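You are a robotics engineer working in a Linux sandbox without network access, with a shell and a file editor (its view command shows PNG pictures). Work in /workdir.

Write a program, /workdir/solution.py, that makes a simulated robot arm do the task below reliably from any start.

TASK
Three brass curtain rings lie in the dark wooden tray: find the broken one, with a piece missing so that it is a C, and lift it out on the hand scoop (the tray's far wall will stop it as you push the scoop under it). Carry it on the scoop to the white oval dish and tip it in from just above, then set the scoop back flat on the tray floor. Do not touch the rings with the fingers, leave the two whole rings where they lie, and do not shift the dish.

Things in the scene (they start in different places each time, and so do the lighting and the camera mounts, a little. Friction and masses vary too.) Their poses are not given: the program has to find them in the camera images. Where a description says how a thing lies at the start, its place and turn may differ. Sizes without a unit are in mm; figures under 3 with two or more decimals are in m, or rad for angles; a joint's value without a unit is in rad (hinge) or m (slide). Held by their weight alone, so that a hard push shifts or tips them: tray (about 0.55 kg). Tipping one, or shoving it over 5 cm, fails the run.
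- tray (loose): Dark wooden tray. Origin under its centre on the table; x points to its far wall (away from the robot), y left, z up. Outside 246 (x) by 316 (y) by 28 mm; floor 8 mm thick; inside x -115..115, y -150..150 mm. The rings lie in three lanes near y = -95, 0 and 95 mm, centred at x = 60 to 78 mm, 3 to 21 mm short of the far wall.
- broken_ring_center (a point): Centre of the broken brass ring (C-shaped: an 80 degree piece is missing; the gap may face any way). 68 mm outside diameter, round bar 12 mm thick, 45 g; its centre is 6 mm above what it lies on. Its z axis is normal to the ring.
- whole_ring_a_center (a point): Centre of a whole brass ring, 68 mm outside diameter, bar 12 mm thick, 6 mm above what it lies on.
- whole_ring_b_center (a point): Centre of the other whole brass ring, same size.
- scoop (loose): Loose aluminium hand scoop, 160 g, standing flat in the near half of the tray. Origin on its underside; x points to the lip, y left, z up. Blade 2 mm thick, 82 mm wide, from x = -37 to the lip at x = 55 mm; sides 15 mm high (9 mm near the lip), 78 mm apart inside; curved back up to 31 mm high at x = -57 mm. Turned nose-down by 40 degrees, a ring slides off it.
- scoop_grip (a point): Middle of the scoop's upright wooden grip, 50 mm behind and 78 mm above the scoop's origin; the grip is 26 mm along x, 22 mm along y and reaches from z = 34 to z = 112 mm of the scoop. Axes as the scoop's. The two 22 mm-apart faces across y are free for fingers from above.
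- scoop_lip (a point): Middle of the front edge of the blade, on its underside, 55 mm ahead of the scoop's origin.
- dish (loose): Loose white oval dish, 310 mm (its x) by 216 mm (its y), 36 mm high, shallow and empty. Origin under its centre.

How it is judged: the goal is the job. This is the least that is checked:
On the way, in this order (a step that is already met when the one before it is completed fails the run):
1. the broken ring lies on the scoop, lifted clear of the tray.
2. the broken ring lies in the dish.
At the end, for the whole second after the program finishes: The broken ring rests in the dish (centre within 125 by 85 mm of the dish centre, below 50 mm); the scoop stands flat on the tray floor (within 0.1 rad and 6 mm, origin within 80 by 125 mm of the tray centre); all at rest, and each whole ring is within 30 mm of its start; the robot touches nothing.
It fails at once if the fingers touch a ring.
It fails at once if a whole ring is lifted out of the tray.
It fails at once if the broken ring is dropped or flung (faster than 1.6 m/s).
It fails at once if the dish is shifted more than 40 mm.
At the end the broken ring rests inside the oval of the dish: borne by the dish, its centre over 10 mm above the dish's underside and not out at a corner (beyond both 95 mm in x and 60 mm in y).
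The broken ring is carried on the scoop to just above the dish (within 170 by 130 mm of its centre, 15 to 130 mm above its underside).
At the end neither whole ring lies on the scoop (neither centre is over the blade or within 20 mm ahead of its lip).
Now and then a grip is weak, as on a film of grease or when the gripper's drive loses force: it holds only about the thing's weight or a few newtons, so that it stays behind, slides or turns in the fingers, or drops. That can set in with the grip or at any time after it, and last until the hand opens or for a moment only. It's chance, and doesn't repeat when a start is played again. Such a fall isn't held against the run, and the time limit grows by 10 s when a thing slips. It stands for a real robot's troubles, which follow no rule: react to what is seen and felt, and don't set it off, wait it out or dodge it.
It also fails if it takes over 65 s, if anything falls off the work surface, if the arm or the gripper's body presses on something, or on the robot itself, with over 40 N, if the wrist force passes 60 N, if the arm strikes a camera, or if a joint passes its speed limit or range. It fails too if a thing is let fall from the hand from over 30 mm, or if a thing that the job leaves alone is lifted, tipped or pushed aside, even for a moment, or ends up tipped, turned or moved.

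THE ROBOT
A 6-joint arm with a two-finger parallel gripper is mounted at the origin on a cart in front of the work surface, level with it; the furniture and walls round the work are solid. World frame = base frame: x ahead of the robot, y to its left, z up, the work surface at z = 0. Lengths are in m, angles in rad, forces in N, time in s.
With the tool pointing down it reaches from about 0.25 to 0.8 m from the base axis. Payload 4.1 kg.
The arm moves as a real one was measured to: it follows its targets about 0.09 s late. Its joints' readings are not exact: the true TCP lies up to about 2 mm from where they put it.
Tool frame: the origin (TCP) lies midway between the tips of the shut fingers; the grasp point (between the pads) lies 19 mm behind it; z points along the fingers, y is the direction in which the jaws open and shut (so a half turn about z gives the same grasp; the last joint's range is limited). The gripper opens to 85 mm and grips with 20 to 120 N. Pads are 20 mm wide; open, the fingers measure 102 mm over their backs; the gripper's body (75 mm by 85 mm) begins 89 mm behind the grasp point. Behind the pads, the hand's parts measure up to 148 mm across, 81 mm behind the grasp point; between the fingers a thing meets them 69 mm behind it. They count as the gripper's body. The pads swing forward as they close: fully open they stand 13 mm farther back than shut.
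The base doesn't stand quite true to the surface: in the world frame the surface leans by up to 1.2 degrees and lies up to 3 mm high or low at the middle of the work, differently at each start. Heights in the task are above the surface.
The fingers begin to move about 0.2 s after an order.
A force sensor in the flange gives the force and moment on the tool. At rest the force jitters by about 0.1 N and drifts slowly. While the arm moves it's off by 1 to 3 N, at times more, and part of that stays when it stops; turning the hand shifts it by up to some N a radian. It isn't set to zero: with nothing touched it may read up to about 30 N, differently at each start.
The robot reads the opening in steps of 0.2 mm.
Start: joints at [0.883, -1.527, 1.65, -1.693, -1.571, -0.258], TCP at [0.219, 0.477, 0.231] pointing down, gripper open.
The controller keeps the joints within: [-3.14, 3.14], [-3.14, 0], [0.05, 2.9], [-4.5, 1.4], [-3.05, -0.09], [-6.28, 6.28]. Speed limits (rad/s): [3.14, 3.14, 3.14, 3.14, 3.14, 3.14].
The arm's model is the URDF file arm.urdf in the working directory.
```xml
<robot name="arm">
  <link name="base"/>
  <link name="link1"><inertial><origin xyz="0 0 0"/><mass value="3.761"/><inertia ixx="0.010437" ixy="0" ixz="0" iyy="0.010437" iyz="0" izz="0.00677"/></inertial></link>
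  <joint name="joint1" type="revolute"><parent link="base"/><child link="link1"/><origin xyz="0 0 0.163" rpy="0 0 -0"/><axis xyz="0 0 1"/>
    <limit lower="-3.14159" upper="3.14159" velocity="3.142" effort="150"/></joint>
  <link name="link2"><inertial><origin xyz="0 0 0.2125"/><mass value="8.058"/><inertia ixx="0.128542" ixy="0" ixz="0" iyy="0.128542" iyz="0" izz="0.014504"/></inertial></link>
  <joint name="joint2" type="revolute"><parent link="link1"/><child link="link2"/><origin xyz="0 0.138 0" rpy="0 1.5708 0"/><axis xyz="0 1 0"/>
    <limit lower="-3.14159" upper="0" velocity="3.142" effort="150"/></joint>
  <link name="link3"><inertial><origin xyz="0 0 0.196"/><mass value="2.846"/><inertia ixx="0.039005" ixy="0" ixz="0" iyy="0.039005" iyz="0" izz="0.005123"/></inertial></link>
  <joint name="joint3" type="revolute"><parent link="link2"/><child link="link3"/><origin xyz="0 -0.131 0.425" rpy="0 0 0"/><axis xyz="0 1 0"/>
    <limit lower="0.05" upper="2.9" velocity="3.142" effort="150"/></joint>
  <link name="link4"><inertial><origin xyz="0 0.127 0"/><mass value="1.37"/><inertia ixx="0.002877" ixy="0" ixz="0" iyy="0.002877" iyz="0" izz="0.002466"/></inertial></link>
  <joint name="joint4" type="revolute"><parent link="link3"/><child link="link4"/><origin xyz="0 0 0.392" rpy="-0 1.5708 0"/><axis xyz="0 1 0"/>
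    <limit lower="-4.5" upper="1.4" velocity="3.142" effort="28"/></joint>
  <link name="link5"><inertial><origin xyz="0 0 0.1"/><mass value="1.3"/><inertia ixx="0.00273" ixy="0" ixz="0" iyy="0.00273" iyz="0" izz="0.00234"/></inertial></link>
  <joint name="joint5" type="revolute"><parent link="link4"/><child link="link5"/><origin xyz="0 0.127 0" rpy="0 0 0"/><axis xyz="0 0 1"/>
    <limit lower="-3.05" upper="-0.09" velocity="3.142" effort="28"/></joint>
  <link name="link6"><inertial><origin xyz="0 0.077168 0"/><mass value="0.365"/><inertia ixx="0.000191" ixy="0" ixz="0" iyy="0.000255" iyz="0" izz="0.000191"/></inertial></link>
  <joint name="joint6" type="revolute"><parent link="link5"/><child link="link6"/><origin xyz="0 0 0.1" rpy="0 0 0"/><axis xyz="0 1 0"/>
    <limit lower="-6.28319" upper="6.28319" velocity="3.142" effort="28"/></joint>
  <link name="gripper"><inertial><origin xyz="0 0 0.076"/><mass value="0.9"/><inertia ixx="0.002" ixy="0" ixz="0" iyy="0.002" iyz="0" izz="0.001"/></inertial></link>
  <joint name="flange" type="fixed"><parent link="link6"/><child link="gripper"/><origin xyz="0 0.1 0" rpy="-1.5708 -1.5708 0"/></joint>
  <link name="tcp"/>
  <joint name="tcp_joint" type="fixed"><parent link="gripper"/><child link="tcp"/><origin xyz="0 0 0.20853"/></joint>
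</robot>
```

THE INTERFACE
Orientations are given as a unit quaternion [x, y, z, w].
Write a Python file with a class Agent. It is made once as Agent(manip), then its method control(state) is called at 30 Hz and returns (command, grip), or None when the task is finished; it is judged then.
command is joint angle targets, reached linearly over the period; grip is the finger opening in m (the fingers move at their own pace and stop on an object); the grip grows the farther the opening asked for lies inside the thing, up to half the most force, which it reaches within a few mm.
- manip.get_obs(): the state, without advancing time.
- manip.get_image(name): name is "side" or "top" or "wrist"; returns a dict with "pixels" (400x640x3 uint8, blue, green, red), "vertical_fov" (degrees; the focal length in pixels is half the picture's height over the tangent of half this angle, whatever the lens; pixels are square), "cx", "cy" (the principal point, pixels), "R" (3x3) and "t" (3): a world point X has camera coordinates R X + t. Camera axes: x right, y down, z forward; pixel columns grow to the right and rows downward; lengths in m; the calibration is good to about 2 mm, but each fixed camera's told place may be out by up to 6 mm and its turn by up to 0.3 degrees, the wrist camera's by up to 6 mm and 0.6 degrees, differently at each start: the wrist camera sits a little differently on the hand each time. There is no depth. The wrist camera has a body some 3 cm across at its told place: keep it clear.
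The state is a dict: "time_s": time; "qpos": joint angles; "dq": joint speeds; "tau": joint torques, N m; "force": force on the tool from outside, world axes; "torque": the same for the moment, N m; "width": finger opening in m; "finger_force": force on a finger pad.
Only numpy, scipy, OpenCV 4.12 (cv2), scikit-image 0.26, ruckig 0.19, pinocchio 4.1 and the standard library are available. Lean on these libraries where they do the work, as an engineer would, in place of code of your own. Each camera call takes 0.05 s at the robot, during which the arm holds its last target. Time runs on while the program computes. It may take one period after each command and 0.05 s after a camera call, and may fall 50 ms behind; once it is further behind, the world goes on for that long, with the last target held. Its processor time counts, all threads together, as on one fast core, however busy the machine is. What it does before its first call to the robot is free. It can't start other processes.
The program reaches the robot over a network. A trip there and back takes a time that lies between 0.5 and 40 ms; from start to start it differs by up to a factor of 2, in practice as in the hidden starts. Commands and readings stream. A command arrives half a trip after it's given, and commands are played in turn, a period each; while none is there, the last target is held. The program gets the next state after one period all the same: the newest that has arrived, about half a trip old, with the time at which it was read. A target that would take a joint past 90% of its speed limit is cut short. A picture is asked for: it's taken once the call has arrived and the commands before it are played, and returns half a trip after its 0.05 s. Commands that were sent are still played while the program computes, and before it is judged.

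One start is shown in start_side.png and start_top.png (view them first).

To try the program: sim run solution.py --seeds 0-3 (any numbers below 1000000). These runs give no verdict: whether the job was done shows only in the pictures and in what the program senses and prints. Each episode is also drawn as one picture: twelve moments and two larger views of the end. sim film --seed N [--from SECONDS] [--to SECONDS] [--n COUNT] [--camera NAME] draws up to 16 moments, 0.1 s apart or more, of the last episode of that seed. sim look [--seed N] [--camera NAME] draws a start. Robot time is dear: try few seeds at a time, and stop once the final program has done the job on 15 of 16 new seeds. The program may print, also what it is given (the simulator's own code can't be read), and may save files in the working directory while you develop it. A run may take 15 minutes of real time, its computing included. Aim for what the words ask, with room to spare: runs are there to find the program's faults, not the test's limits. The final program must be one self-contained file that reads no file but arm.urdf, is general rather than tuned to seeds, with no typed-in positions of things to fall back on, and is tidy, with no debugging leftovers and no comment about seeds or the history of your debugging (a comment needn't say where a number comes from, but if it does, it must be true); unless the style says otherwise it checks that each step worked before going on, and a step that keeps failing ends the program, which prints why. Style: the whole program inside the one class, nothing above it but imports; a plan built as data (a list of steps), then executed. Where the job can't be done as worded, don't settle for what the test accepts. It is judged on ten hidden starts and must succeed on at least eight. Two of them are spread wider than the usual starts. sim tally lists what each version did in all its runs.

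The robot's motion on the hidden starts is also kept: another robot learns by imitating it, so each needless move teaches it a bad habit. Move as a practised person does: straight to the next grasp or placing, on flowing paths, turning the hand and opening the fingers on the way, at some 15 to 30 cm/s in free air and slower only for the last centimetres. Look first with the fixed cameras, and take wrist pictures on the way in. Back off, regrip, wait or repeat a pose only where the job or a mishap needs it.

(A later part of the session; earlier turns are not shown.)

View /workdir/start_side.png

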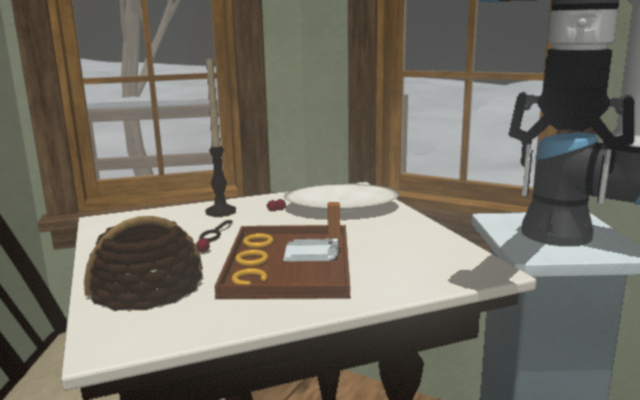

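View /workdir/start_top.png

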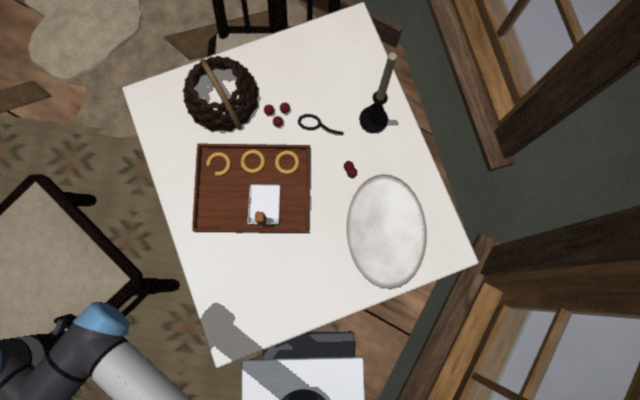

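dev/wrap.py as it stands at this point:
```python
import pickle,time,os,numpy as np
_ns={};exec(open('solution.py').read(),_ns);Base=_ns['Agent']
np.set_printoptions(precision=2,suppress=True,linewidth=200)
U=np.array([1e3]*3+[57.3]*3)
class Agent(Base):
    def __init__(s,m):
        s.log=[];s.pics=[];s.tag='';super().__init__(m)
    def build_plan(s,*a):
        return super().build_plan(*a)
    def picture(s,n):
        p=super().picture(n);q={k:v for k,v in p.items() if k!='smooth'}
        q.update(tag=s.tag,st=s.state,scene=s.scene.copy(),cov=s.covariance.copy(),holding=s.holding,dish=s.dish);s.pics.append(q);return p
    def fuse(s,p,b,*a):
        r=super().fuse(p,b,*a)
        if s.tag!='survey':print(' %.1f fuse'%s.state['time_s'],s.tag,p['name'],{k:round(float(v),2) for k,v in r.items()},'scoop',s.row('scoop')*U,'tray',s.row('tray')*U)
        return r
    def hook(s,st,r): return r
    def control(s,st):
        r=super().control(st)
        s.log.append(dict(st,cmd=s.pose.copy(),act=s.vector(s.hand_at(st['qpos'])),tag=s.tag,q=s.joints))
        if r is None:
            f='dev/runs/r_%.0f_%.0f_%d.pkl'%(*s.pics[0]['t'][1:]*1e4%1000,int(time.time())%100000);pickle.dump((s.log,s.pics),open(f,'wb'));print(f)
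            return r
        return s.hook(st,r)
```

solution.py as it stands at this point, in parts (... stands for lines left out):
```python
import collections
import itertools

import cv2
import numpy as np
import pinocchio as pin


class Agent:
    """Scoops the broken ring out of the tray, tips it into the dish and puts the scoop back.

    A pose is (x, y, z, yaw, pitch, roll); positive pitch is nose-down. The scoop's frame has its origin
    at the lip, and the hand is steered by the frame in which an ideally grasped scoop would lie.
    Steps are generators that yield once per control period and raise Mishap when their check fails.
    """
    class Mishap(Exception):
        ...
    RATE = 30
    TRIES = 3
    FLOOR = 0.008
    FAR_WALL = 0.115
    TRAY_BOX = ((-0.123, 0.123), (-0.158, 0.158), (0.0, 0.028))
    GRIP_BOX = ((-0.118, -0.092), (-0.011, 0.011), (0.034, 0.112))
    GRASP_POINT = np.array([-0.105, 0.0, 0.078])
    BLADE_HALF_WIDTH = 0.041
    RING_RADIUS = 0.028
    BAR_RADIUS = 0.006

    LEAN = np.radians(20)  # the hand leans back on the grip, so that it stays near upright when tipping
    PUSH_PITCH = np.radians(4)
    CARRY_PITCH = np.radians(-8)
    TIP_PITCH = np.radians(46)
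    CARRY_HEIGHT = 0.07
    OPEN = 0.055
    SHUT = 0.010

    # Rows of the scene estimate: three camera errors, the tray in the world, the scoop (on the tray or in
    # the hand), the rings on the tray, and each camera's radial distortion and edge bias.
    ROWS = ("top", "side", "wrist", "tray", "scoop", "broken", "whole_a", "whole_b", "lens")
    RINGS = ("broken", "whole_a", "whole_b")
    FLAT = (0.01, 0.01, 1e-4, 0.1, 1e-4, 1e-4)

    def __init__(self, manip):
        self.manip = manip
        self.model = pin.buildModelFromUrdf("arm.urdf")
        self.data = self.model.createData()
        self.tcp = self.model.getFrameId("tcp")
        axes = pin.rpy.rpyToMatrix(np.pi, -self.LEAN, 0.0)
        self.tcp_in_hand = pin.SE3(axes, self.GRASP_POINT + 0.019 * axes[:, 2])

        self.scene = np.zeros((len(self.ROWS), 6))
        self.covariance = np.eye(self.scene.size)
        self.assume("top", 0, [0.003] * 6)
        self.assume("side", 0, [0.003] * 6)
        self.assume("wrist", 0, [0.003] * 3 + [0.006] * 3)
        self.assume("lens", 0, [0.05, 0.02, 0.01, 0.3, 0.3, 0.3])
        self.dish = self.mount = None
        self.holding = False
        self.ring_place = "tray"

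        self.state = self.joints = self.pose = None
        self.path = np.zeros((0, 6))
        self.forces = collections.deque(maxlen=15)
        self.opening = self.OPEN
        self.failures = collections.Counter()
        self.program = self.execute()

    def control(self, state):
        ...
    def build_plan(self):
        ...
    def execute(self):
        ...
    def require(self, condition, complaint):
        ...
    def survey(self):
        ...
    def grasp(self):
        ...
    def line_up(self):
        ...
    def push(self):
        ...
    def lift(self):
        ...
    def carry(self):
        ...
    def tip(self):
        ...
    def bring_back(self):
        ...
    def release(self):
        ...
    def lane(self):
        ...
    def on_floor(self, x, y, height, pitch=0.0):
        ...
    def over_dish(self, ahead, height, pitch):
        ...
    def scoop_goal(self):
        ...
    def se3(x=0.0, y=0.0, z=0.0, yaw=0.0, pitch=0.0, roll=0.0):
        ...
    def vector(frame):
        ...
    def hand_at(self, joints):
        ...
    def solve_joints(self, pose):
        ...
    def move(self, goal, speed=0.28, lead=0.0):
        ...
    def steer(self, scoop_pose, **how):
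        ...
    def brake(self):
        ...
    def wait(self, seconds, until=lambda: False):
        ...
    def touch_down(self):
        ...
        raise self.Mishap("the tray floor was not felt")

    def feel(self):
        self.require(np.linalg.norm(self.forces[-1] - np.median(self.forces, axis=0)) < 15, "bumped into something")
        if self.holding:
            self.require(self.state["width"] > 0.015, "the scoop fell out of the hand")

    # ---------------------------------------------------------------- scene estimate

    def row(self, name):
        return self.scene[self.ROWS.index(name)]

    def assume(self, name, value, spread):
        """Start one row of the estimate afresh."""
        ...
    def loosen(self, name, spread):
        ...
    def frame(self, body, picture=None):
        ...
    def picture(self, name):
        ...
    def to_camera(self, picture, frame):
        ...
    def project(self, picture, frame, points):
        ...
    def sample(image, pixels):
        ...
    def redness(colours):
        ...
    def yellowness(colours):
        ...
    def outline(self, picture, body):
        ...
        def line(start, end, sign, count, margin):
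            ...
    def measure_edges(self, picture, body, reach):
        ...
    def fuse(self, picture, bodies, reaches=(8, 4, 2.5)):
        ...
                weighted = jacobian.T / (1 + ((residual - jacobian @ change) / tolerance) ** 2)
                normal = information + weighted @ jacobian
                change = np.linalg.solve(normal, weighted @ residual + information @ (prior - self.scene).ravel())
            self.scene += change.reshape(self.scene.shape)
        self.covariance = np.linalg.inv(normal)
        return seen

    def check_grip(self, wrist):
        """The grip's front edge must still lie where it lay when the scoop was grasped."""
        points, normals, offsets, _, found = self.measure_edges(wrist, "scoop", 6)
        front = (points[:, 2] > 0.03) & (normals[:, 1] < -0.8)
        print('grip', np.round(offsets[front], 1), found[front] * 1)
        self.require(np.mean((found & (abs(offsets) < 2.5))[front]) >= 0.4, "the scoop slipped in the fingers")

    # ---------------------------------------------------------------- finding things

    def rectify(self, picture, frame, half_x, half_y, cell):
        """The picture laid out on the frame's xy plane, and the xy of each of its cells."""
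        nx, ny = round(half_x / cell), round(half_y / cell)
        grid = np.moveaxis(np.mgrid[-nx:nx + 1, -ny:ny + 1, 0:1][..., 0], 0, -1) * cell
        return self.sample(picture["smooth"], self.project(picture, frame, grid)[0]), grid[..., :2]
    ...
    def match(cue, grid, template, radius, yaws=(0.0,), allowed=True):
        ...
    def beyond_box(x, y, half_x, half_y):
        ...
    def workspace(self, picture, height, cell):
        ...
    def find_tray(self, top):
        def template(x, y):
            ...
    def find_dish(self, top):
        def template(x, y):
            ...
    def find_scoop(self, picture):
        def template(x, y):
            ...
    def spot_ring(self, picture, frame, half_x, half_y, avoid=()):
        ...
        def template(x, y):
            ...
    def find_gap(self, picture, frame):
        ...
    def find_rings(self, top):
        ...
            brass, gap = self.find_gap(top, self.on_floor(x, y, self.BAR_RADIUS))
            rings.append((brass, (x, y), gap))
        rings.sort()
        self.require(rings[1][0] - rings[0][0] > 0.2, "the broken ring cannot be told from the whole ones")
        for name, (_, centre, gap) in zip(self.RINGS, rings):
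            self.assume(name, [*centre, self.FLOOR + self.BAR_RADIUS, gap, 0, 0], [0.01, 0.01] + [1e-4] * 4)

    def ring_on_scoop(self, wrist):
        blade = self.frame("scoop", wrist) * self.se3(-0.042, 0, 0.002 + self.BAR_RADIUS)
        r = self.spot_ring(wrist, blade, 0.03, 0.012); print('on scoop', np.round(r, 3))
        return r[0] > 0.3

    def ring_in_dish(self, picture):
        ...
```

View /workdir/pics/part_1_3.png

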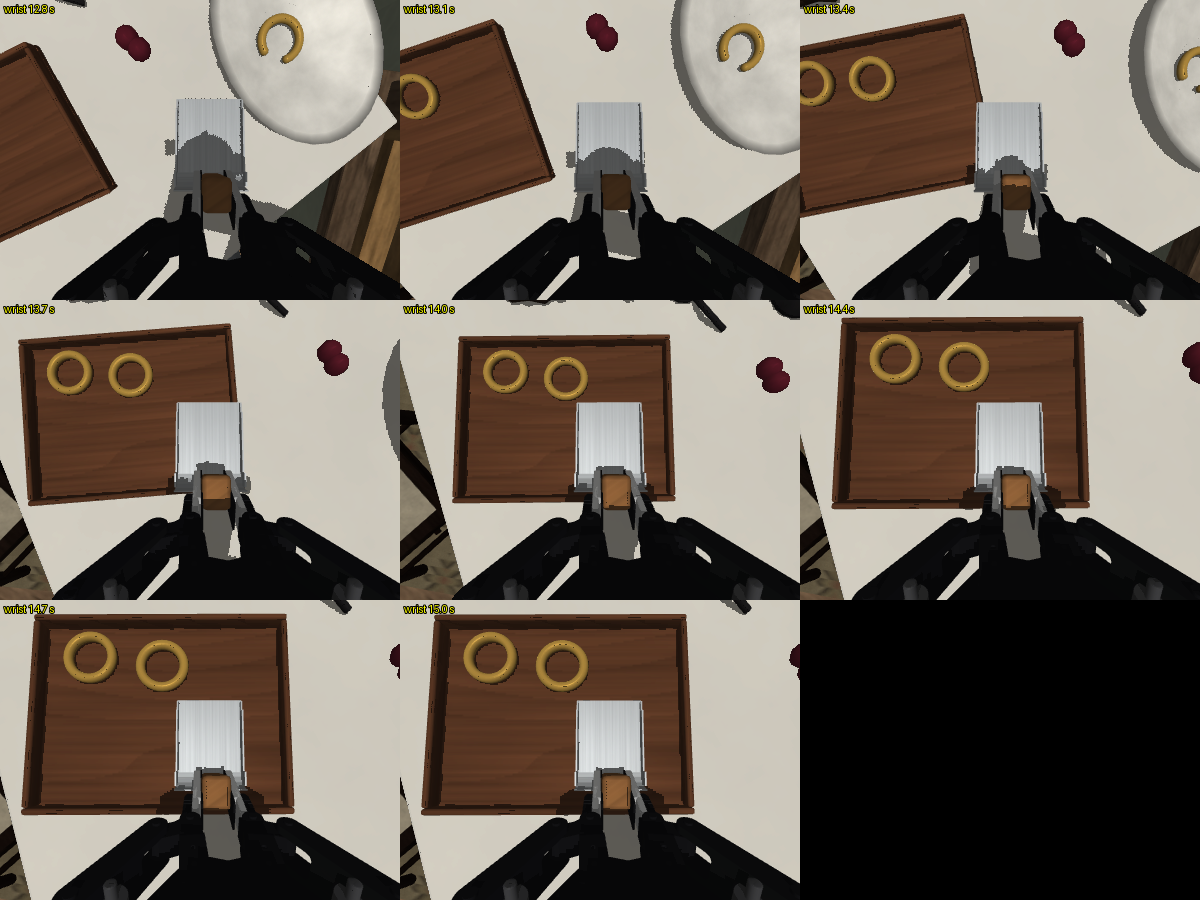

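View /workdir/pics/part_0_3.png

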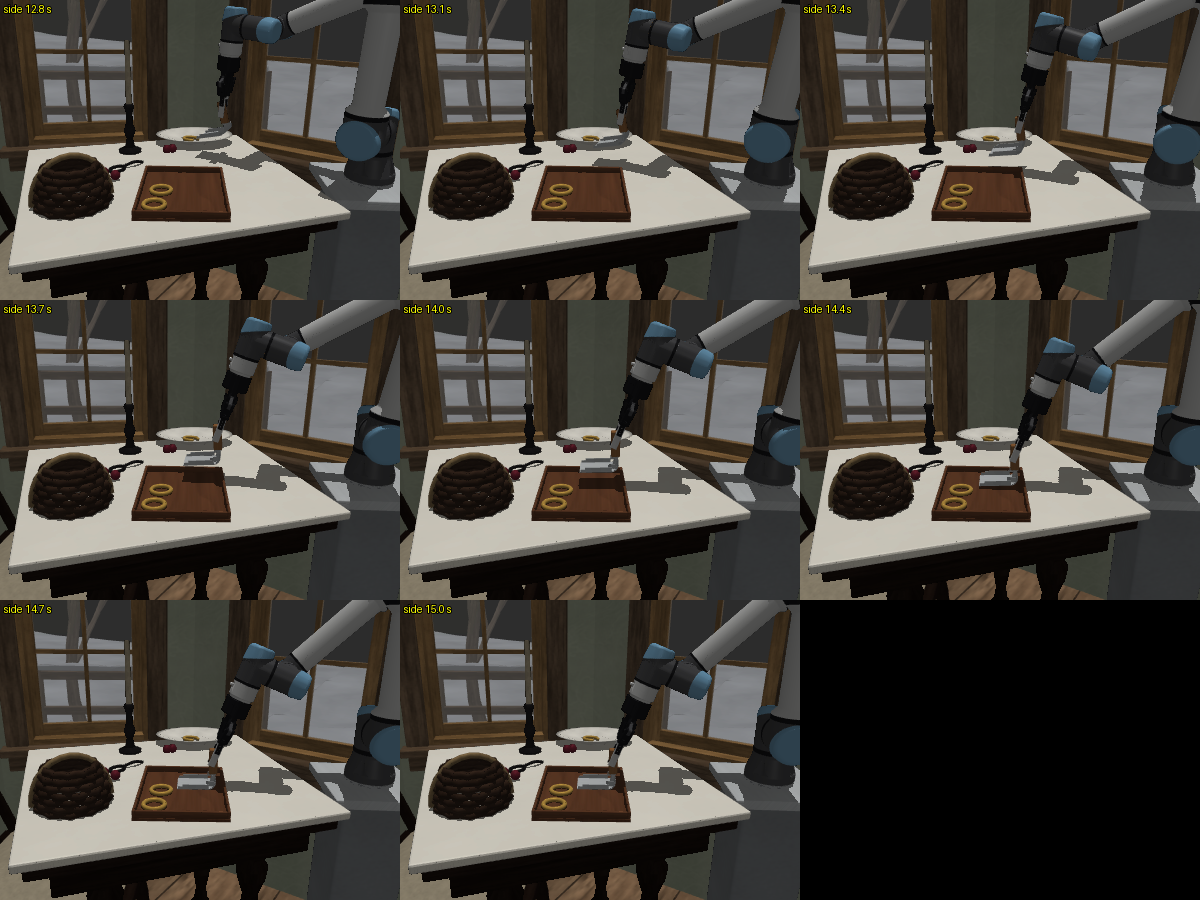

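```bash
cd /workdir; cat > dev/mom.py <<'E'
import pickle,sys,glob,numpy as np
sys.path.insert(0,'.')
from solution import Agent as A
np.set_printoptions(precision=2,suppress=True,linewidth=220)
for f in sys.argv[1:]:
    log,pics=pickle.load(open(f,'rb'));g=lambda k:np.array([l[k] for l in log]);t=g('time_s');M=g('torque');tag=g('tag');act=g('act')
    a=A(None);Rs=np.array([(A.se3(*p)*a.tcp_in_hand).rotation for p in act])
    Ml=np.einsum('nji,nj->ni',Rs,M);gl=np.einsum('nji,j->ni',Rs,[0,0,-1.])
    free=(tag=='tip')|(tag=='carry')
    X=np.c_[gl[:,0],gl[:,2],np.ones(len(t))];c=np.linalg.lstsq(X[free],Ml[free,1],rcond=None)[0]
    Mc=Ml-2.2*np.cross([0,0,1.],gl)
    d=np.array([np.linalg.norm(Mc[i]-np.median(Mc[max(0,i-6):i+1],0)) for i in range(len(t))])
    d2=np.r_[0,0,np.linalg.norm(np.diff(M,2,axis=0),axis=1)]
    pt=np.array([p['st']['time_s'] for p in pics]);blank=((t[:,None]-pt>0)&(t[:,None]-pt<.3)).any(1)
    print(f,c)
    for k in dict.fromkeys(tag):
        m=(tag==k)&~blank
        if m.any():print('   %-11s hp %.2f@%.2f  d2 %.2f@%.2f | unblanked hp %.2f ffmin %.1f'%(k,d[m].max(),t[m][d[m].argmax()],d2[m].max(),t[m][d2[m].argmax()],d[tag==k].max(),g('finger_force')[tag==k].min()))
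E
python dev/mom.py dev/runs/*.pkl
```

```text
dev/runs/r_334_425_19667.pkl [ 2.51 -1.08  0.92]
   survey      hp 0.00@0.00  d2 0.00@0.00 | unblanked hp 0.00 ffmin 0.0
   grasp       hp 0.27@4.06  d2 0.61@4.09 | unblanked hp 0.27 ffmin 0.0
   line_up     hp 0.26@4.62  d2 0.35@4.12 | unblanked hp 0.49 ffmin 59.0
   push        hp 0.20@4.99  d2 0.20@5.89 | unblanked hp 0.27 ffmin 59.2
   lift        hp 0.05@7.35  d2 0.06@7.12 | unblanked hp 0.18 ffmin 58.9
   carry       hp 0.12@10.24  d2 0.13@9.68 | unblanked hp 0.12 ffmin 58.9
   tip         hp 0.13@10.73  d2 0.16@10.93 | unblanked hp 0.34 ffmin 58.9
   bring_back  hp 0.30@14.43  d2 0.29@14.43 | unblanked hp 0.30 ffmin 60.1
   release     hp 0.37@14.47  d2 0.29@14.79 | unblanked hp 0.43 ffmin 0.0
dev/runs/r_360_183_19662.pkl [ 2.54 -0.52  0.51]
   survey      hp 0.00@0.00  d2 0.00@0.00 | unblanked hp 0.00 ffmin 0.0
   grasp       hp 0.26@4.08  d2 0.44@4.11 | unblanked hp 0.26 ffmin 0.0
   line_up     hp 0.16@4.14  d2 0.21@4.14 | unblanked hp 0.43 ffmin 59.3
   push        hp 0.16@5.47  d2 0.32@5.47 | unblanked hp 0.30 ffmin 59.5
   lift        hp 0.12@7.59  d2 0.04@7.83 | unblanked hp 0.30 ffmin 59.2
   carry       hp 0.12@10.18  d2 0.06@10.05 | unblanked hp 0.14 ffmin 59.2
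   tip         hp 0.10@10.71  d2 0.21@10.78 | unblanked hp 0.36 ffmin 59.2
   bring_back  hp 2.42@14.60  d2 1.05@14.53 | unblanked hp 2.42 ffmin 15.5
dev/runs/r_470_242_19666.pkl [ 2.88  0.88 -0.23]
   survey      hp 0.00@0.00  d2 0.00@0.00 | unblanked hp 0.00 ffmin 0.0
   grasp       hp 0.19@4.19  d2 0.44@4.19 | unblanked hp 0.19 ffmin 0.0
   line_up     hp 0.19@4.82  d2 0.35@4.22 | unblanked hp 0.29 ffmin 58.5
   push        hp 0.07@5.88  d2 0.14@6.02 | unblanked hp 0.21 ffmin 58.6
   lift        hp 0.07@7.54  d2 0.09@7.47 | unblanked hp 0.07 ffmin 58.6
   carry       hp 0.21@10.28  d2 0.16@9.64 | unblanked hp 0.21 ffmin 58.6
   tip         hp 0.21@10.87  d2 0.29@10.90 | unblanked hp 0.33 ffmin 58.6
   bring_back  hp 0.25@14.29  d2 0.21@14.29 | unblanked hp 0.25 ffmin 60.2
   release     hp 0.26@14.32  d2 0.21@14.65 | unblanked hp 0.34 ffmin 0.0
dev/runs/r_620_18_19659.pkl [ 2.69 -0.87  0.52]
   survey      hp 0.00@0.00  d2 0.00@0.00 | unblanked hp 0.00 ffmin 0.0
   grasp       hp 0.38@4.27  d2 0.69@4.30 | unblanked hp 0.38 ffmin 0.0
   line_up     hp 0.21@4.98  d2 0.32@4.33 | unblanked hp 0.43 ffmin 58.5
   push        hp 0.28@5.02  d2 0.17@5.02 | unblanked hp 0.35 ffmin 59.1
   lift        hp 0.29@7.09  d2 0.12@7.09 | unblanked hp 0.50 ffmin 58.6
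   carry       hp 0.14@9.44  d2 0.12@9.21 | unblanked hp 0.14 ffmin 58.6
   tip         hp 0.12@10.17  d2 0.10@10.27 | unblanked hp 0.20 ffmin 58.7
   bring_back  hp 0.74@13.38  d2 0.69@13.32 | unblanked hp 0.74 ffmin 61.2
```

```bash
cd /workdir; python - <<'E'
s=open('solution.py').read()
a=s.index("        self.dish = self.mount = None");b=s.index("    # ---------------------------------------------------------------- scene estimate")
new='''        self.dish = self.mount = self.grip_edges = None
        self.ring_place = "tray"  # "tray", "scoop", "dish" or "unseen"
        self.scoop_place = "standing"  # "standing", "held", "loose" (held badly) or "fallen"
        self.slips = 0  # since the last grasp
        self.height_doubt = 0.0  # how far the scoop may hang below its estimate

        self.state = self.joints = self.pose = None
        self.path = np.zeros((0, 6))
        self.forces = collections.deque(maxlen=7)
        self.moments = collections.deque(maxlen=7)
        self.opening = self.OPEN
        self.program = self.execute()

    def control(self, state):
        self.state = state
        hand = self.hand_at(state["qpos"])
        fingers = (hand * self.tcp_in_hand).rotation[:, 2]
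        self.forces.append(hand.rotation.T @ state["force"])
        self.moments.append(hand.rotation.T @ (state["torque"] - np.cross(fingers, [0, 0, -self.HAND_MOMENT])))
        if self.joints is None:
            self.joints, self.pose = np.array(state["qpos"]), self.vector(hand)
        if next(self.program, "finished") == "finished":
            return None
        if len(self.path):
            self.pose, self.path = self.pose + self.path[0], self.path[1:]
        self.joints = self.solve_joints(self.pose)
        return self.joints, self.opening

    # ---------------------------------------------------------------- plan

    def build_plan(self):
        """The steps still needed, given where the ring and the scoop are."""
        if self.dish is None:
            return [self.survey]
        if self.scoop_place == "loose" and self.ring_place != "dish":
            return [self.set_down, self.release, self.take_stock]
        if self.ring_place == "unseen":
            return [self.take_stock]
        plan = [] if self.holding else [self.grasp]
        if self.ring_place == "tray":
            plan += [self.line_up, self.push]
        if self.ring_place != "dish":
            plan += [self.lift, self.carry, self.tip]
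        return plan + [self.set_down, self.release, self.withdraw]

    def execute(self):
        plan, failures = [], collections.Counter()
        while True:
            plan = plan or self.build_plan()
            step = plan.pop(0)
            self.tag = step.__name__
            try:
                yield from step()
            except self.Mishap as why:
                print(f"{step.__name__}: {why}")
                yield from self.brake()
                failures[step] += 1
                if failures[step] == self.TRIES:
                    print(f"Giving up: {step.__name__} failed {self.TRIES} times.")
                    return
                plan = [] if self.dish is None else [self.take_stock]
            else:
                if step == self.withdraw:
                    print("Done: the broken ring is in the dish and the scoop is back in the tray.")
                    return

    def require(self, condition, complaint):
        if not condition:
            raise self.Mishap(complaint)

    @property
    def holding(self):
        return self.scoop_place in ("held", "loose")

    # ---------------------------------------------------------------- steps

    def survey(self):
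        top, side, wrist = (self.picture(name) for name in ("top", "side", "wrist"))
        self.find_tray(top)
        self.find_rings(top)
        self.find_scoop(top)
        self.fuse(top, self.tray_things())
        self.fuse(side, ("tray", "scoop"))
        self.fuse(wrist, self.tray_things())
        self.find_dish(top)
        yield

    def grasp(self):
        distance = np.linalg.norm(self.frame("scoop").translation - self.pose[:3])
        if distance > 0.15:
            yield from self.move(self.frame("scoop") * self.se3(z=0.10), lead=0.5)
            yield from self.move(self.frame("scoop"), speed=0.11, lead=0.8)
            seen = self.fuse(self.picture("wrist"), self.tray_things())
            self.require(seen["scoop"] > 0.15, "the scoop is not where it was expected")
        elif distance > 0.03:
            yield from self.move(self.frame("scoop") * self.se3(z=0.07), lead=0.25)
        yield from self.move(self.frame("scoop"), speed=0.11, lead=0.12)
        self.opening = self.SHUT
        yield from self.wait(1.0, until=self.grip_is_firm)
        self.require(self.grip_is_firm(), "the fingers got no firm hold of the grip")
        wrist = self.picture("wrist")
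        self.loosen("scoop", [0.001, 0.002, 0, 0.02, 0, 0])
        self.fuse(wrist, self.tray_things(), (5, 2.5))
        self.note_hold(wrist, self.frame("scoop"))
        self.scoop_place, self.slips = "held", 0

    def line_up(self):
        """Set the lip on the tray floor just behind the broken ring."""
        here, ring, lane = self.lip_on_tray(), self.row("broken"), self.lane()
        behind_all = min(self.row(name)[0] for name in self.RINGS) - self.RUN_UP
        if self.is_on_floor() and abs(here[1] - lane) < 0.006 and here[0] < ring[0] + 0.03:
            x, hop = here[0], True
        elif self.is_on_floor() and 0 < behind_all > here[0] - 0.01:
            x, hop = behind_all, True
        else:
            x, hop = ring[0] - self.RUN_UP, False
        self.require(all(abs(self.row(name)[1] - lane) > 0.074 for name in self.RINGS[1:]) and x > -0.07,
                     "there is no room to scoop the ring where it lies")
        pitch = self.PUSH_PITCH if x > 0 else np.arctan2(0.025, x + self.FAR_WALL)  # the heel clears the near wall
        if hop:
            yield from self.steer(self.scoop_goal() * self.se3(z=0.008), lead=0.25, limit=self.RUBBING)
            yield from self.steer(self.on_floor(x, lane, 0.008, pitch), speed=0.2, lead=0.25, limit=self.RUBBING)
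        else:
            yield from self.descend_into_tray(x, lane, pitch)
        felt = yield from self.touch_down()
        self.require(felt, "the tray floor was not felt")
        self.check_grip(self.picture("wrist"), lip=not hop or x != here[0])

    def push(self):
        """Slide the lip along the floor, under the ring and almost to the far wall."""
        end = self.se3(self.FAR_WALL - 0.005, self.lane(), self.lip_on_tray()[2], pitch=self.PUSH_PITCH)
        yield from self.steer(self.frame("tray") * end, speed=0.08, limit=self.RUBBING)
        wrist = self.picture("wrist")
        self.check_grip(wrist)
        self.require(self.ring_on_scoop(wrist, 0.02), "the ring did not ride up on the blade")
        self.ring_place = "scoop"

    def lift(self):
        x, y, _, yaw, _, _ = self.lip_on_tray()
        clear = self.se3(x, y, self.CARRY_HEIGHT, yaw) * self.se3(-0.015, pitch=self.CARRY_PITCH)
        yield from self.steer(self.frame("tray") * clear, speed=0.13, lead=0.3, limit=self.RUBBING)
        self.check_load("the ring did not come up with the scoop")

    def carry(self):
        yield from self.steer(self.over_dish(-0.035, self.CARRY_HEIGHT, self.CARRY_PITCH), speed=0.25, lead=0.25)
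        self.check_load("the ring left the scoop on the way")

    def tip(self):
        yield from self.steer(self.over_dish(-0.03, 0.036 + self.height_doubt, np.radians(14)), lead=0.4)
        yield from self.steer(self.over_dish(-0.03, 0.030 + self.height_doubt, self.TIP_PITCH))
        yield from self.wait(0.1)
        wrist = self.picture("wrist")
        self.check_grip(wrist)
        self.require(not self.ring_on_scoop(wrist), "the ring did not slide off")
        self.require(self.ring_in_dish(wrist), "the ring is not seen in the dish")
        self.ring_place = "dish"

    def set_down(self):
        """Stand the scoop on the tray floor, clear of the rings."""
        x, y, _, _, pitch, _ = self.lip_on_tray()
        if not self.is_on_floor() or (self.ring_place == "dish" and x > 0.07):
            x = min(self.row(name)[0] for name in self.RINGS[1:]) - 0.05
            y = np.clip(y, -0.06, 0.06) if self.ring_place == "dish" else self.lane()
            if self.ring_place == "tray" and self.row("broken")[0] < x + self.RUN_UP:
                y -= np.copysign(0.09, y)
            turned = self.row("scoop")[4]
            yield from self.descend_into_tray(x, y, turned - np.clip(turned, -self.LEVELLING, self.LEVELLING))
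            felt = yield from self.touch_down()
            self.require(felt or self.scoop_place == "loose", "the tray floor was not felt")
        x, y, _, yaw, pitch, _ = self.lip_on_tray()
        if pitch > 0.1:
            yield from self.lower_heel(self.frame("tray") * self.se3(x, y, self.FLOOR, yaw))

    def release(self):
        x, y, _, yaw, _, _ = self.lip_on_tray()
        self.assume("scoop", [x, y, self.FLOOR, yaw, 0, 0], self.FLAT)
        self.scoop_place, self.height_doubt, self.opening = "standing", 0.0, self.OPEN
        yield from self.wait(1.0, until=lambda: self.state["width"] > 0.032)
        self.require(self.state["width"] > 0.03, "the fingers did not open")

    def withdraw(self):
        yield from self.move(self.se3(z=0.08) * self.se3(*self.pose), speed=0.18, limit=self.RUBBING)
        seen = self.fuse(self.picture("wrist"), ("tray", "scoop"))
        self.require(seen["scoop"] > 0.4, "the scoop does not stand in the tray")
        self.require(self.ring_in_dish(self.picture("top")), "the ring is not seen in the dish")

    def take_stock(self):
        """After a mishap: find the scoop, in the hand or out of it, and then the ring."""
        if self.holding and self.state["width"] < 0.015:
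            self.scoop_place = "fallen"
        if not self.holding:
            self.opening = self.OPEN
            yield from self.wait(1.0, until=lambda: self.state["width"] > 0.05)
        wrist = self.picture("wrist")
        self.loosen("tray", [0.003, 0.003, 0, 0.01, 0, 0])
        self.fuse(wrist, ("tray",))
        if self.holding:
            self.measure_hold(wrist)
        elif self.scoop_place == "fallen" or self.fuse(wrist, ("scoop",))["scoop"] < 0.4:
            self.scoop_place = "fallen"
            x, y, _, yaw, _, _ = self.pose
            yield from self.move(self.se3(x, y, 0.12, yaw), speed=0.18, limit=self.RUBBING)
            yield from self.wait(0.1)
            wrist = self.picture("wrist")
            self.find_fallen_scoop(wrist, self.picture("side"))
        self.find_broken_ring(wrist)
        if self.ring_place == "unseen":
            self.require(self.holding, "the broken ring is not on the scoop, in the tray or in the dish")
            self.scoop_place = "loose"

    # ---------------------------------------------------------------- parts of steps

    def descend_into_tray(self, x, y, pitch):
        """Rise clear of the rims, cross to (x, y) of the tray and come down to just above its floor."""
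        here = self.lip_on_tray()
        height = self.CARRY_HEIGHT + self.height_doubt
        if here[2] < height - 0.02:
            clear = self.se3(*here[:2], height, here[3]) * self.se3(-0.03, pitch=min(here[4], max(pitch, 0.35)))
            yield from self.steer(self.frame("tray") * clear, speed=0.15, lead=0.45, limit=self.RUBBING)
        yield from self.steer(self.on_floor(x, y, height - self.FLOOR, pitch), lead=0.25)
        wrist = self.picture("wrist")
        if self.height_doubt:
            self.measure_hold(wrist)
            pitch = max(pitch, self.lip_on_tray()[4] - self.LEVELLING)
        else:
            self.check_grip(wrist, lip=True)
        yield from self.steer(self.on_floor(x, y, 0.008 + self.height_doubt, pitch), speed=0.12, lead=0.25)

    def touch_down(self):
        """Come down ever more slowly until the floor is felt; the arm's lag leaves a light preload."""
        while (height := self.lip_on_tray()[2] - self.FLOOR) > -0.004 - self.height_doubt:
            self.pose[2] -= max(0.007, 5 * (height - 0.001 - self.height_doubt)) / self.RATE
            yield
            self.feel(2 * self.RUBBING)
            force, moment = self.load_change()
            if force[2] > 1.2 and (moment[1] < -0.12 or force[2] > 3) and len(self.path) < 3:
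                return True
        return False

    def lower_heel(self, flat):
        """Let a scoop that hangs nose-down pivot in the fingers until it is flat or resists."""
        hand = self.se3(*self.pose)
        pivot = self.scoop_goal().actInv(hand.act(self.GRASP_POINT))
        hand.translation += flat.act(pivot) - hand.act(self.GRASP_POINT)
        pressed = self.forces[-1][2]
        for _ in self.move(hand, speed=0.04, limit=np.inf):
            if self.forces[-1][2] - pressed > 5:
                self.path = self.path[:0]
                break
            yield
        self.row("scoop")[:] = self.vector(self.se3(*self.pose).actInv(flat))

    def check_load(self, complaint):
        wrist = self.picture("wrist")
        self.check_grip(wrist)
        self.require(self.ring_on_scoop(wrist), complaint)

    # ---------------------------------------------------------------- places

    def tray_things(self):
        return ("tray", "scoop") + self.RINGS[self.ring_place != "tray":]

    def lane(self):
        return np.clip(self.row("broken")[1], -0.105, 0.105)

    def on_floor(self, x, y, height, pitch=0.0):
        return self.frame("tray") * self.se3(x, y, self.FLOOR + height, pitch=pitch)

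    def over_dish(self, ahead, height, pitch):
        """A scoop pose that points away from the robot, its lip `ahead` of the dish's centre."""
        x, y, z = self.dish.translation
        return self.se3(x, y, z, np.arctan2(y, x)) * self.se3(ahead, 0, height, pitch=pitch)

    def scoop_goal(self):
        """Where the held scoop will be once the queued motion has been played."""
        return self.se3(*(self.pose + self.path.sum(0))) * self.se3(*self.row("scoop"))

    def lip_on_tray(self):
        return self.vector(self.frame("tray").actInv(self.scoop_goal()))

    def is_on_floor(self):
        x, y, z, yaw, _, _ = self.lip_on_tray()
        return -0.005 < x < self.FAR_WALL + 0.005 and abs(y) < 0.115 and z < self.FLOOR + 0.006 and abs(yaw) < 0.3

    # ---------------------------------------------------------------- motion and touch

    @staticmethod
    def se3(x=0.0, y=0.0, z=0.0, yaw=0.0, pitch=0.0, roll=0.0):
        return pin.SE3(pin.rpy.rpyToMatrix(roll, pitch, yaw), np.array([x, y, z], float))

    @staticmethod
    def vector(frame):
        return np.r_[frame.translation, pin.rpy.matrixToRpy(frame.rotation)[::-1]]

    def hand_at(self, joints):
        pin.framesForwardKinematics(self.model, self.data, np.array(joints))
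        return self.data.oMf[self.tcp] * self.tcp_in_hand.inverse()

    def solve_joints(self, pose):
        target, joints = self.se3(*pose) * self.tcp_in_hand, self.joints
        for _ in range(3):
            error = pin.log6((self.hand_at(joints) * self.tcp_in_hand).actInv(target)).vector
            jacobian = pin.computeFrameJacobian(self.model, self.data, joints, self.tcp)
            joints = joints + jacobian.T @ np.linalg.solve(jacobian @ jacobian.T + 1e-5 * np.eye(6), error)
        return np.clip(joints, self.model.lowerPositionLimit + 0.02, self.model.upperPositionLimit - 0.02)

    def move(self, goal, speed=0.28, lead=0.0, limit=FREE_AIR):
        """Add a smooth stroke to the queued motion; return `lead` seconds early, to blend into the next."""
        delta = self.vector(goal) - self.pose - self.path.sum(0)
        cruise = max(np.linalg.norm(delta[:3]) / speed, np.linalg.norm(delta[3:]) / self.TURN_SPEED)
        ramp = np.clip(0.6 * np.sqrt(cruise), 0.18, 0.6)
        window = np.hanning(round(ramp * self.RATE) + 2)[1:-1]
        profile = np.convolve(np.ones(round(max(cruise, ramp) * self.RATE)), window)
        path = np.zeros((max(len(profile), len(self.path)), 6))
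        path[:len(self.path)] = self.path
        path[:len(profile)] += np.outer(profile / profile.sum(), delta)
        self.path = path
        while len(self.path) > lead * self.RATE:
            yield
            self.feel(limit)

    def steer(self, scoop_pose, **how):
        """Move the hand so that the held scoop comes to this pose."""
        yield from self.move(scoop_pose * self.se3(*self.row("scoop")).inverse(), **how)

    def brake(self):
        """Stop; if the hand is pressing on something, give way to where it is."""
        if np.linalg.norm(self.load_change()[0]) > 4:
            self.pose, self.path = self.vector(self.hand_at(self.state["qpos"])), self.path[:0]
        elif len(self.path):
            self.path = np.outer([0.8, 0.6, 0.4, 0.2], self.path[0])
        yield from self.wait(0.4)

    def wait(self, seconds, until=lambda: False):
        for _ in range(round(seconds * self.RATE)):
            if until():
                return
            yield

    def load_change(self):
        """The latest force and moment, in the hand's axes, less their recent levels."""
        return [history[-1] - np.median(history, axis=0) for history in (self.forces, self.moments)]

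    def grip_is_firm(self):
        return 0.015 < self.state["width"] < 0.025 and self.state["finger_force"] > 40

    def feel(self, limit):
        force, moment = self.load_change()
        if self.holding:
            self.require(self.state["width"] > 0.015, "the scoop fell out of the hand")
            self.require(self.scoop_place == "loose" or self.grip_is_firm(), "the grip went weak")
        self.require(np.linalg.norm(force) < 12 and np.linalg.norm(moment) < limit, "a jolt was felt")

'''
s=s[:a]+new+s[b:]
a=s.index("    def check_grip(self, wrist)");b=s.index("    # ---------------------------------------------------------------- finding things")
s=s[:a]+'''    # ---------------------------------------------------------------- the scoop in the hand

    def note_hold(self, wrist, scoop):
        """Record how the scoop lies in the hand, and where its edges then appear in the wrist picture."""
        x, y, z, _, pitch, _ = self.vector(wrist["hand"].actInv(scoop))
        self.assume("scoop", [x, np.clip(y, -0.003, 0.003), z, 0, pitch, 0], [1e-4] * 6)
        self.scoop_place = self.scoop_place if self.holding else "held"
        self.grip_edges = self.measure_edges(wrist, "scoop", 6)

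    def has_slipped(self, wrist, lip=False):
        """Whether the grip's front edge, or the lip if that is bare and over the tray, has left its place."""
        points, normals, before, _, was_found = self.grip_edges
        _, _, offsets, _, found = self.measure_edges(wrist, "scoop", 6)
        shifts = np.where(found, abs(offsets - before), 6)
        facing = was_found & (normals[:, 1] < -0.8)
        edges = [(facing & (points[:, 2] > 0.03), 2.2), (facing & (points[:, 2] < 0.01) & lip, 1.3)]
        print('   shifts', [np.round(np.percentile(shifts[edge], 30), 1) for edge, _ in edges if edge.any()])
        return any(np.percentile(shifts[edge], 30) > allowed for edge, allowed in edges if edge.sum() > 2)

    def check_grip(self, wrist, lip=False):
        self.require(not self.has_slipped(wrist, lip), "the scoop slipped in the fingers")

    def measure_hold(self, wrist):
        """Find the scoop in the fingers anew, and judge whether this grasp will still do."""
        before = self.row("scoop").copy()
        hand = wrist["hand"] * self.se3(y=before[1])
        scoop = self.search_scoop([wrist], hand, [-0.02, 0, -0.05, 0, -0.5, 0], [0.02, 0, 0.02, 0, 0.9, 0])
        self.note_hold(wrist, scoop)
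        self.height_doubt = 0.005
        after = self.row("scoop")
        print('   hold', np.round(after * [1e3, 1e3, 1e3, 57, 57, 57], 1))
        self.slips += np.linalg.norm(after[:3] - before[:3]) > 0.004 or abs(after[4] - before[4]) > 0.04
        far_out = np.linalg.norm(after[:3]) > 0.035 or abs(after[4]) > self.LEVELLING
        if far_out or self.slips > 1 or self.is_on_floor() or not self.grip_is_firm():
            self.scoop_place = "loose"

'''+s[b:]
a=s.index("    def ring_on_scoop")
s=s[:a]+'''    def ring_on_scoop(self, wrist, depth=0.005):
        """Whether the ring lies on the blade with its centre at least `depth` behind the lip."""
        blade = self.frame("scoop", wrist) * self.se3(-(0.07 + depth) / 2, 0, 0.002 + self.BAR_RADIUS)
        r = self.spot_ring(wrist, blade, (0.07 - depth) / 2, 0.012); print('   on scoop', np.round(r, 3))
        return r[0] > 0.3

    def ring_in_dish(self, picture):
        r = self.spot_ring(picture, self.dish * self.se3(z=0.016), 0.12, 0.08); print('   in dish', np.round(r, 3))
        return r[0] > 0.25

    def ring_in_tray(self, picture):
        """Whether the broken ring lies on the tray floor; if so its estimate is renewed."""
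        wholes = [self.row(name)[:2] for name in self.RINGS[1:]]
        score, x, y = self.spot_ring(picture, self.on_floor(0, 0, self.BAR_RADIUS), 0.09, 0.125, avoid=wholes)
        print('   in tray', np.round([score, x, y], 3))
        if score > 0.3:
            gap = self.find_gap(picture, self.on_floor(x, y, self.BAR_RADIUS))[1]
            self.assume("broken", [x, y, self.FLOOR + self.BAR_RADIUS, gap, 0, 0], [0.003, 0.003] + [1e-4] * 4)
        return score > 0.3

    def find_broken_ring(self, wrist):
        lip = self.frame("tray").actInv(self.frame("scoop", wrist)).translation
        if self.ring_on_scoop(wrist, 0.02 if lip[2] < self.FLOOR + 0.006 else 0.005):
            self.ring_place = "scoop"
        elif self.ring_in_dish(wrist):
            self.ring_place = "dish"
        elif self.ring_in_tray(wrist):
            self.ring_place = "tray"
        else:
            top = self.picture("top")
            self.ring_place = "dish" if self.ring_in_dish(top) else "tray" if self.ring_in_tray(top) else "unseen"

    def find_fallen_scoop(self, wrist, side):
        x, y, _, yaw, _, _ = self.vector(wrist["hand"])
        scoop = self.search_scoop([wrist, side], self.se3(x, y, 0, yaw),
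                                  [-0.09, -0.09, -0.005, -0.6, -0.5, -0.45], [0.09, 0.09, 0.05, 0.6, 0.5, 0.45])
        self.assume("scoop", self.vector(self.frame("tray").actInv(scoop)), [0.002] * 3 + [0.03] * 3)
        print('   fallen', np.round(self.row("scoop") * [1e3, 1e3, 1e3, 57, 57, 57], 1))
        self.scoop_place, self.height_doubt = "standing", 0.005

    def search_scoop(self, pictures, frame, lowest, highest):
        """The scoop's pose that best explains the pictures, within bounds on its offset about the grasp point."""
        def cost(offsets):
            turns = Rotation.from_euler("ZYX", offsets[3:].T).as_matrix()
            def place(points):
                return (points - self.GRASP_POINT) @ turns.transpose(0, 2, 1) + self.GRASP_POINT + offsets[:3].T[:, None]
            return -np.mean([self.scoop_likeness(picture, frame, place) for picture in pictures], axis=0)

        lowest, highest = np.array(lowest) - 1e-4, np.array(highest) + 1e-4
        guesses = np.random.default_rng(0).uniform(lowest, highest, (8000 * len(pictures), 6))
        found = differential_evolution(cost, list(zip(lowest, highest)), init=guesses[cost(guesses.T).argsort()[:120]],
                                       maxiter=50, tol=0, polish=False, vectorized=True, updating="deferred", seed=0)
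        print('   likeness', round(-found.fun, 2))
        self.require(-found.fun > 0.3, "the scoop is not seen upright")
        pivot = self.se3(*self.GRASP_POINT)
        return frame * pivot * self.se3(*found.x) * pivot.inverse()

    def scoop_likeness(self, picture, frame, place):
        """For many poses at once: how clearly the scoop's edges and colours show where `place` puts them."""
        (back, front), (_, half), (_, top) = self.GRIP_BOX
        wide = self.BLADE_HALF_WIDTH
        metal = [[(0, -wide, 0.001), (0, wide, 0.001)]]
        wood = [[(front, -half, top), (front, half, top)], [(back, -half, top), (back, half, top)]]
        for side in (-1, 1):
            metal += [[(0, side * wide, 0.009), (-0.09, side * wide, 0.016)],
                      [(-0.112, side * 0.018, 0.031), (-0.112, side * wide, 0.031)]]
            wood += [[(back, side * half, top), (front, side * half, top)]]
        ends = self.project(picture, frame, place(np.reshape(metal + wood, (-1, 3))))[0]
        start, along = ends[:, 0::2, None], (ends[:, 1::2] - ends[:, 0::2])[:, :, None]
        pixels = start + np.linspace(0.1, 0.9, 6)[:, None] * along
        across = 2.5 * along[..., ::-1] * [1, -1] / (np.linalg.norm(along, axis=-1, keepdims=True) + 1e-9)
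        one, other = (self.sample(picture["smooth"], (pixels + k * across).reshape(len(ends), -1, 2)) for k in (1, -1))
        step = abs(self.redness(one) - self.redness(other))
        step[:, :6 * len(metal)] += 0.3 * abs(np.log((one[..., 1] + 8) / (other[..., 1] + 8)))[:, :6 * len(metal)]
        return (step / (step + 0.1)).mean(1)
'''
s=s.replace("import pinocchio as pin\n","import pinocchio as pin\nfrom scipy.optimize import differential_evolution\nfrom scipy.spatial.transform import Rotation\n")
s=s.replace("    OPEN = 0.055\n","""    RUN_UP = 0.046  # from the lip to a ring's centre when the push begins
    LEVELLING = np.radians(12)  # the most the hand turns to make up for a scoop that has turned in it
    TURN_SPEED = 0.9
    OPEN = 0.055
""").replace("    SHUT = 0.010\n","""    SHUT = 0.010
    HAND_MOMENT = 2.4  # N m of the hand's own weight about the flange, were it held level
    FREE_AIR = 0.5  # sudden changes of moment, in N m, that count as a jolt
    RUBBING = 1.2
""")
open('solution.py','w').write(s)
E
cat > dev/mkweak.py <<'E'
import sys
# usage: name step delay mode duration ; imitates a weak grip by overriding the finger order
n,step,delay,mode,dur=sys.argv[1:6]
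s=open('dev/wrap.py').read()
s+=f'''
    t0=None;over=False;w0=None
    def hook(s,st,r):
        if s.t0 is None and s.tag=='{step}':s.t0=st['time_s']+{delay}
        if s.t0 is None or st['time_s']<s.t0 or s.over:return r
        if s.w0 is None:s.w0=st['width'];print('   WEAK at %.2f'%st['time_s'])
        if st['time_s']>s.t0+{dur} or r[1]>.03:
            s.over=True;return r
        return r[0],s.w0+{mode}
'''
open(f'dev/{n}.py','w').write(s)
E
sim run dev/wrap.py --seeds 3-4
```

```text
seed 3: ran (18.13 s, 0.17 s of it while the program computed)
  peaks (forces smoothed over 0.04 s; joint_speed as a share of its limit): {'wrist_N': 2.86, 'joint_speed': 0.47}
  printed:
     2.9 fuse grasp wrist {'tray': 0.93, 'scoop': 0.86, 'broken': 1.0, 'whole_a': 1.0, 'whole_b': 1.0} scoop [ 9.48 30.    8.05 -5.72  0.   -0.  ] tray [589.53 153.78  -0.86   1.97  -0.93   0.35]
     4.1 fuse grasp wrist {'tray': 0.79, 'scoop': 0.93, 'broken': 0.97, 'whole_a': 1.0, 'whole_b': 1.0} scoop [ 9.77 30.27  8.07 -6.41  0.   -0.  ] tray [589.88 153.86  -0.82   1.98  -1.11   0.36]
       shifts [np.float64(0.0), np.float64(0.1)]
       shifts [np.float64(0.0)]
       on scoop [0.8  0.02 0.  ]
       shifts [np.float64(0.3)]
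       on scoop [0.8  0.01 0.  ]
       shifts [np.float64(0.1)]
       on scoop [0.76 0.01 0.  ]
       shifts [np.float64(0.0)]
       on scoop [0.02 0.02 0.01]
       in dish [0.47 0.01 0.  ]
       shifts [np.float64(0.2), np.float64(0.3)]
     16.7 fuse withdraw wrist {'tray': 0.95, 'scoop': 0.81} scoop [ 13.42 -60.3    8.01  -0.71  -0.    -0.  ] tray [589.81 153.72  -0.74   1.95  -1.13   0.32]
       in dish [ 0.75  0.01 -0.  ]
    Done: the broken ring is in the dish and the scoop is back in the tray.
    dev/runs/r_360_183_20135.pkl
seed 4: ran (19.26 s, 0.39 s of it while the program computed)
  peaks (forces smoothed over 0.04 s; joint_speed as a share of its limit): {'wrist_N': 5.75, 'joint_speed': 0.41}
  printed:
     3.1 fuse grasp wrist {'tray': 0.95, 'scoop': 0.93, 'broken': 1.0, 'whole_a': 1.0, 'whole_b': 1.0} scoop [ 10.16 -25.84   8.06  -4.48   0.     0.  ] tray [556.11 105.53  -2.46  -5.18   0.91  -0.11]
     4.3 fuse grasp wrist {'tray': 0.82, 'scoop': 0.88, 'broken': 1.0, 'whole_a': 1.0, 'whole_b': 1.0} scoop [ 10.36 -26.73   8.09  -4.98   0.    -0.  ] tray [556.68 105.63  -2.33  -5.12   0.67  -0.17]
    line_up: the grip went weak
     5.0 fuse take_stock wrist {'tray': 0.93} scoop [ 0.63 -0.65  0.03  0.   -0.22  0.  ] tray [556.62 105.67  -2.36  -5.08   0.66  -0.15]
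       likeness 0.73
       hold [-2.9 -0.5 -1.9  0.   1.5  0. ]
       on scoop [0.01 0.02 0.  ]
       in dish [ 0.08 -0.11  0.05]
       in tray [0.8  0.08 0.  ]
       likeness 0.72
       hold [-3.  -0.5 -2.   0.   1.5  0. ]
       shifts [np.float64(0.1), np.float64(0.5)]
       shifts [np.float64(0.2)]
       on scoop [0.83 0.02 0.  ]
       shifts [np.float64(0.1)]
       on scoop [0.85 0.01 0.  ]
       shifts [np.float64(0.1)]
       on scoop [0.83 0.01 0.  ]
       shifts [np.float64(0.2)]
       on scoop [ 0.08  0.03 -0.  ]
       in dish [ 0.63  0.01 -0.01]
       likeness 0.73
       hold [-2.6 -0.4 -1.5  0.   1.4  0. ]
     17.9 fuse withdraw wrist {'tray': 0.95, 'scoop': 0.83} scoop [ 17.91 -59.28   8.01   0.    -0.     0.  ] tray [556.55 105.61  -2.39  -5.09   0.65  -0.15]
       in dish [ 0.75  0.02 -0.01]
    Done: the broken ring is in the dish and the scoop is back in the tray.
    dev/runs/r_620_18_20145.pkl
seed 3 drawn, picture: /workdir/pics/film_11_3.png
seed 4 drawn, picture: /workdir/pics/film_11_4.png
2 run
```

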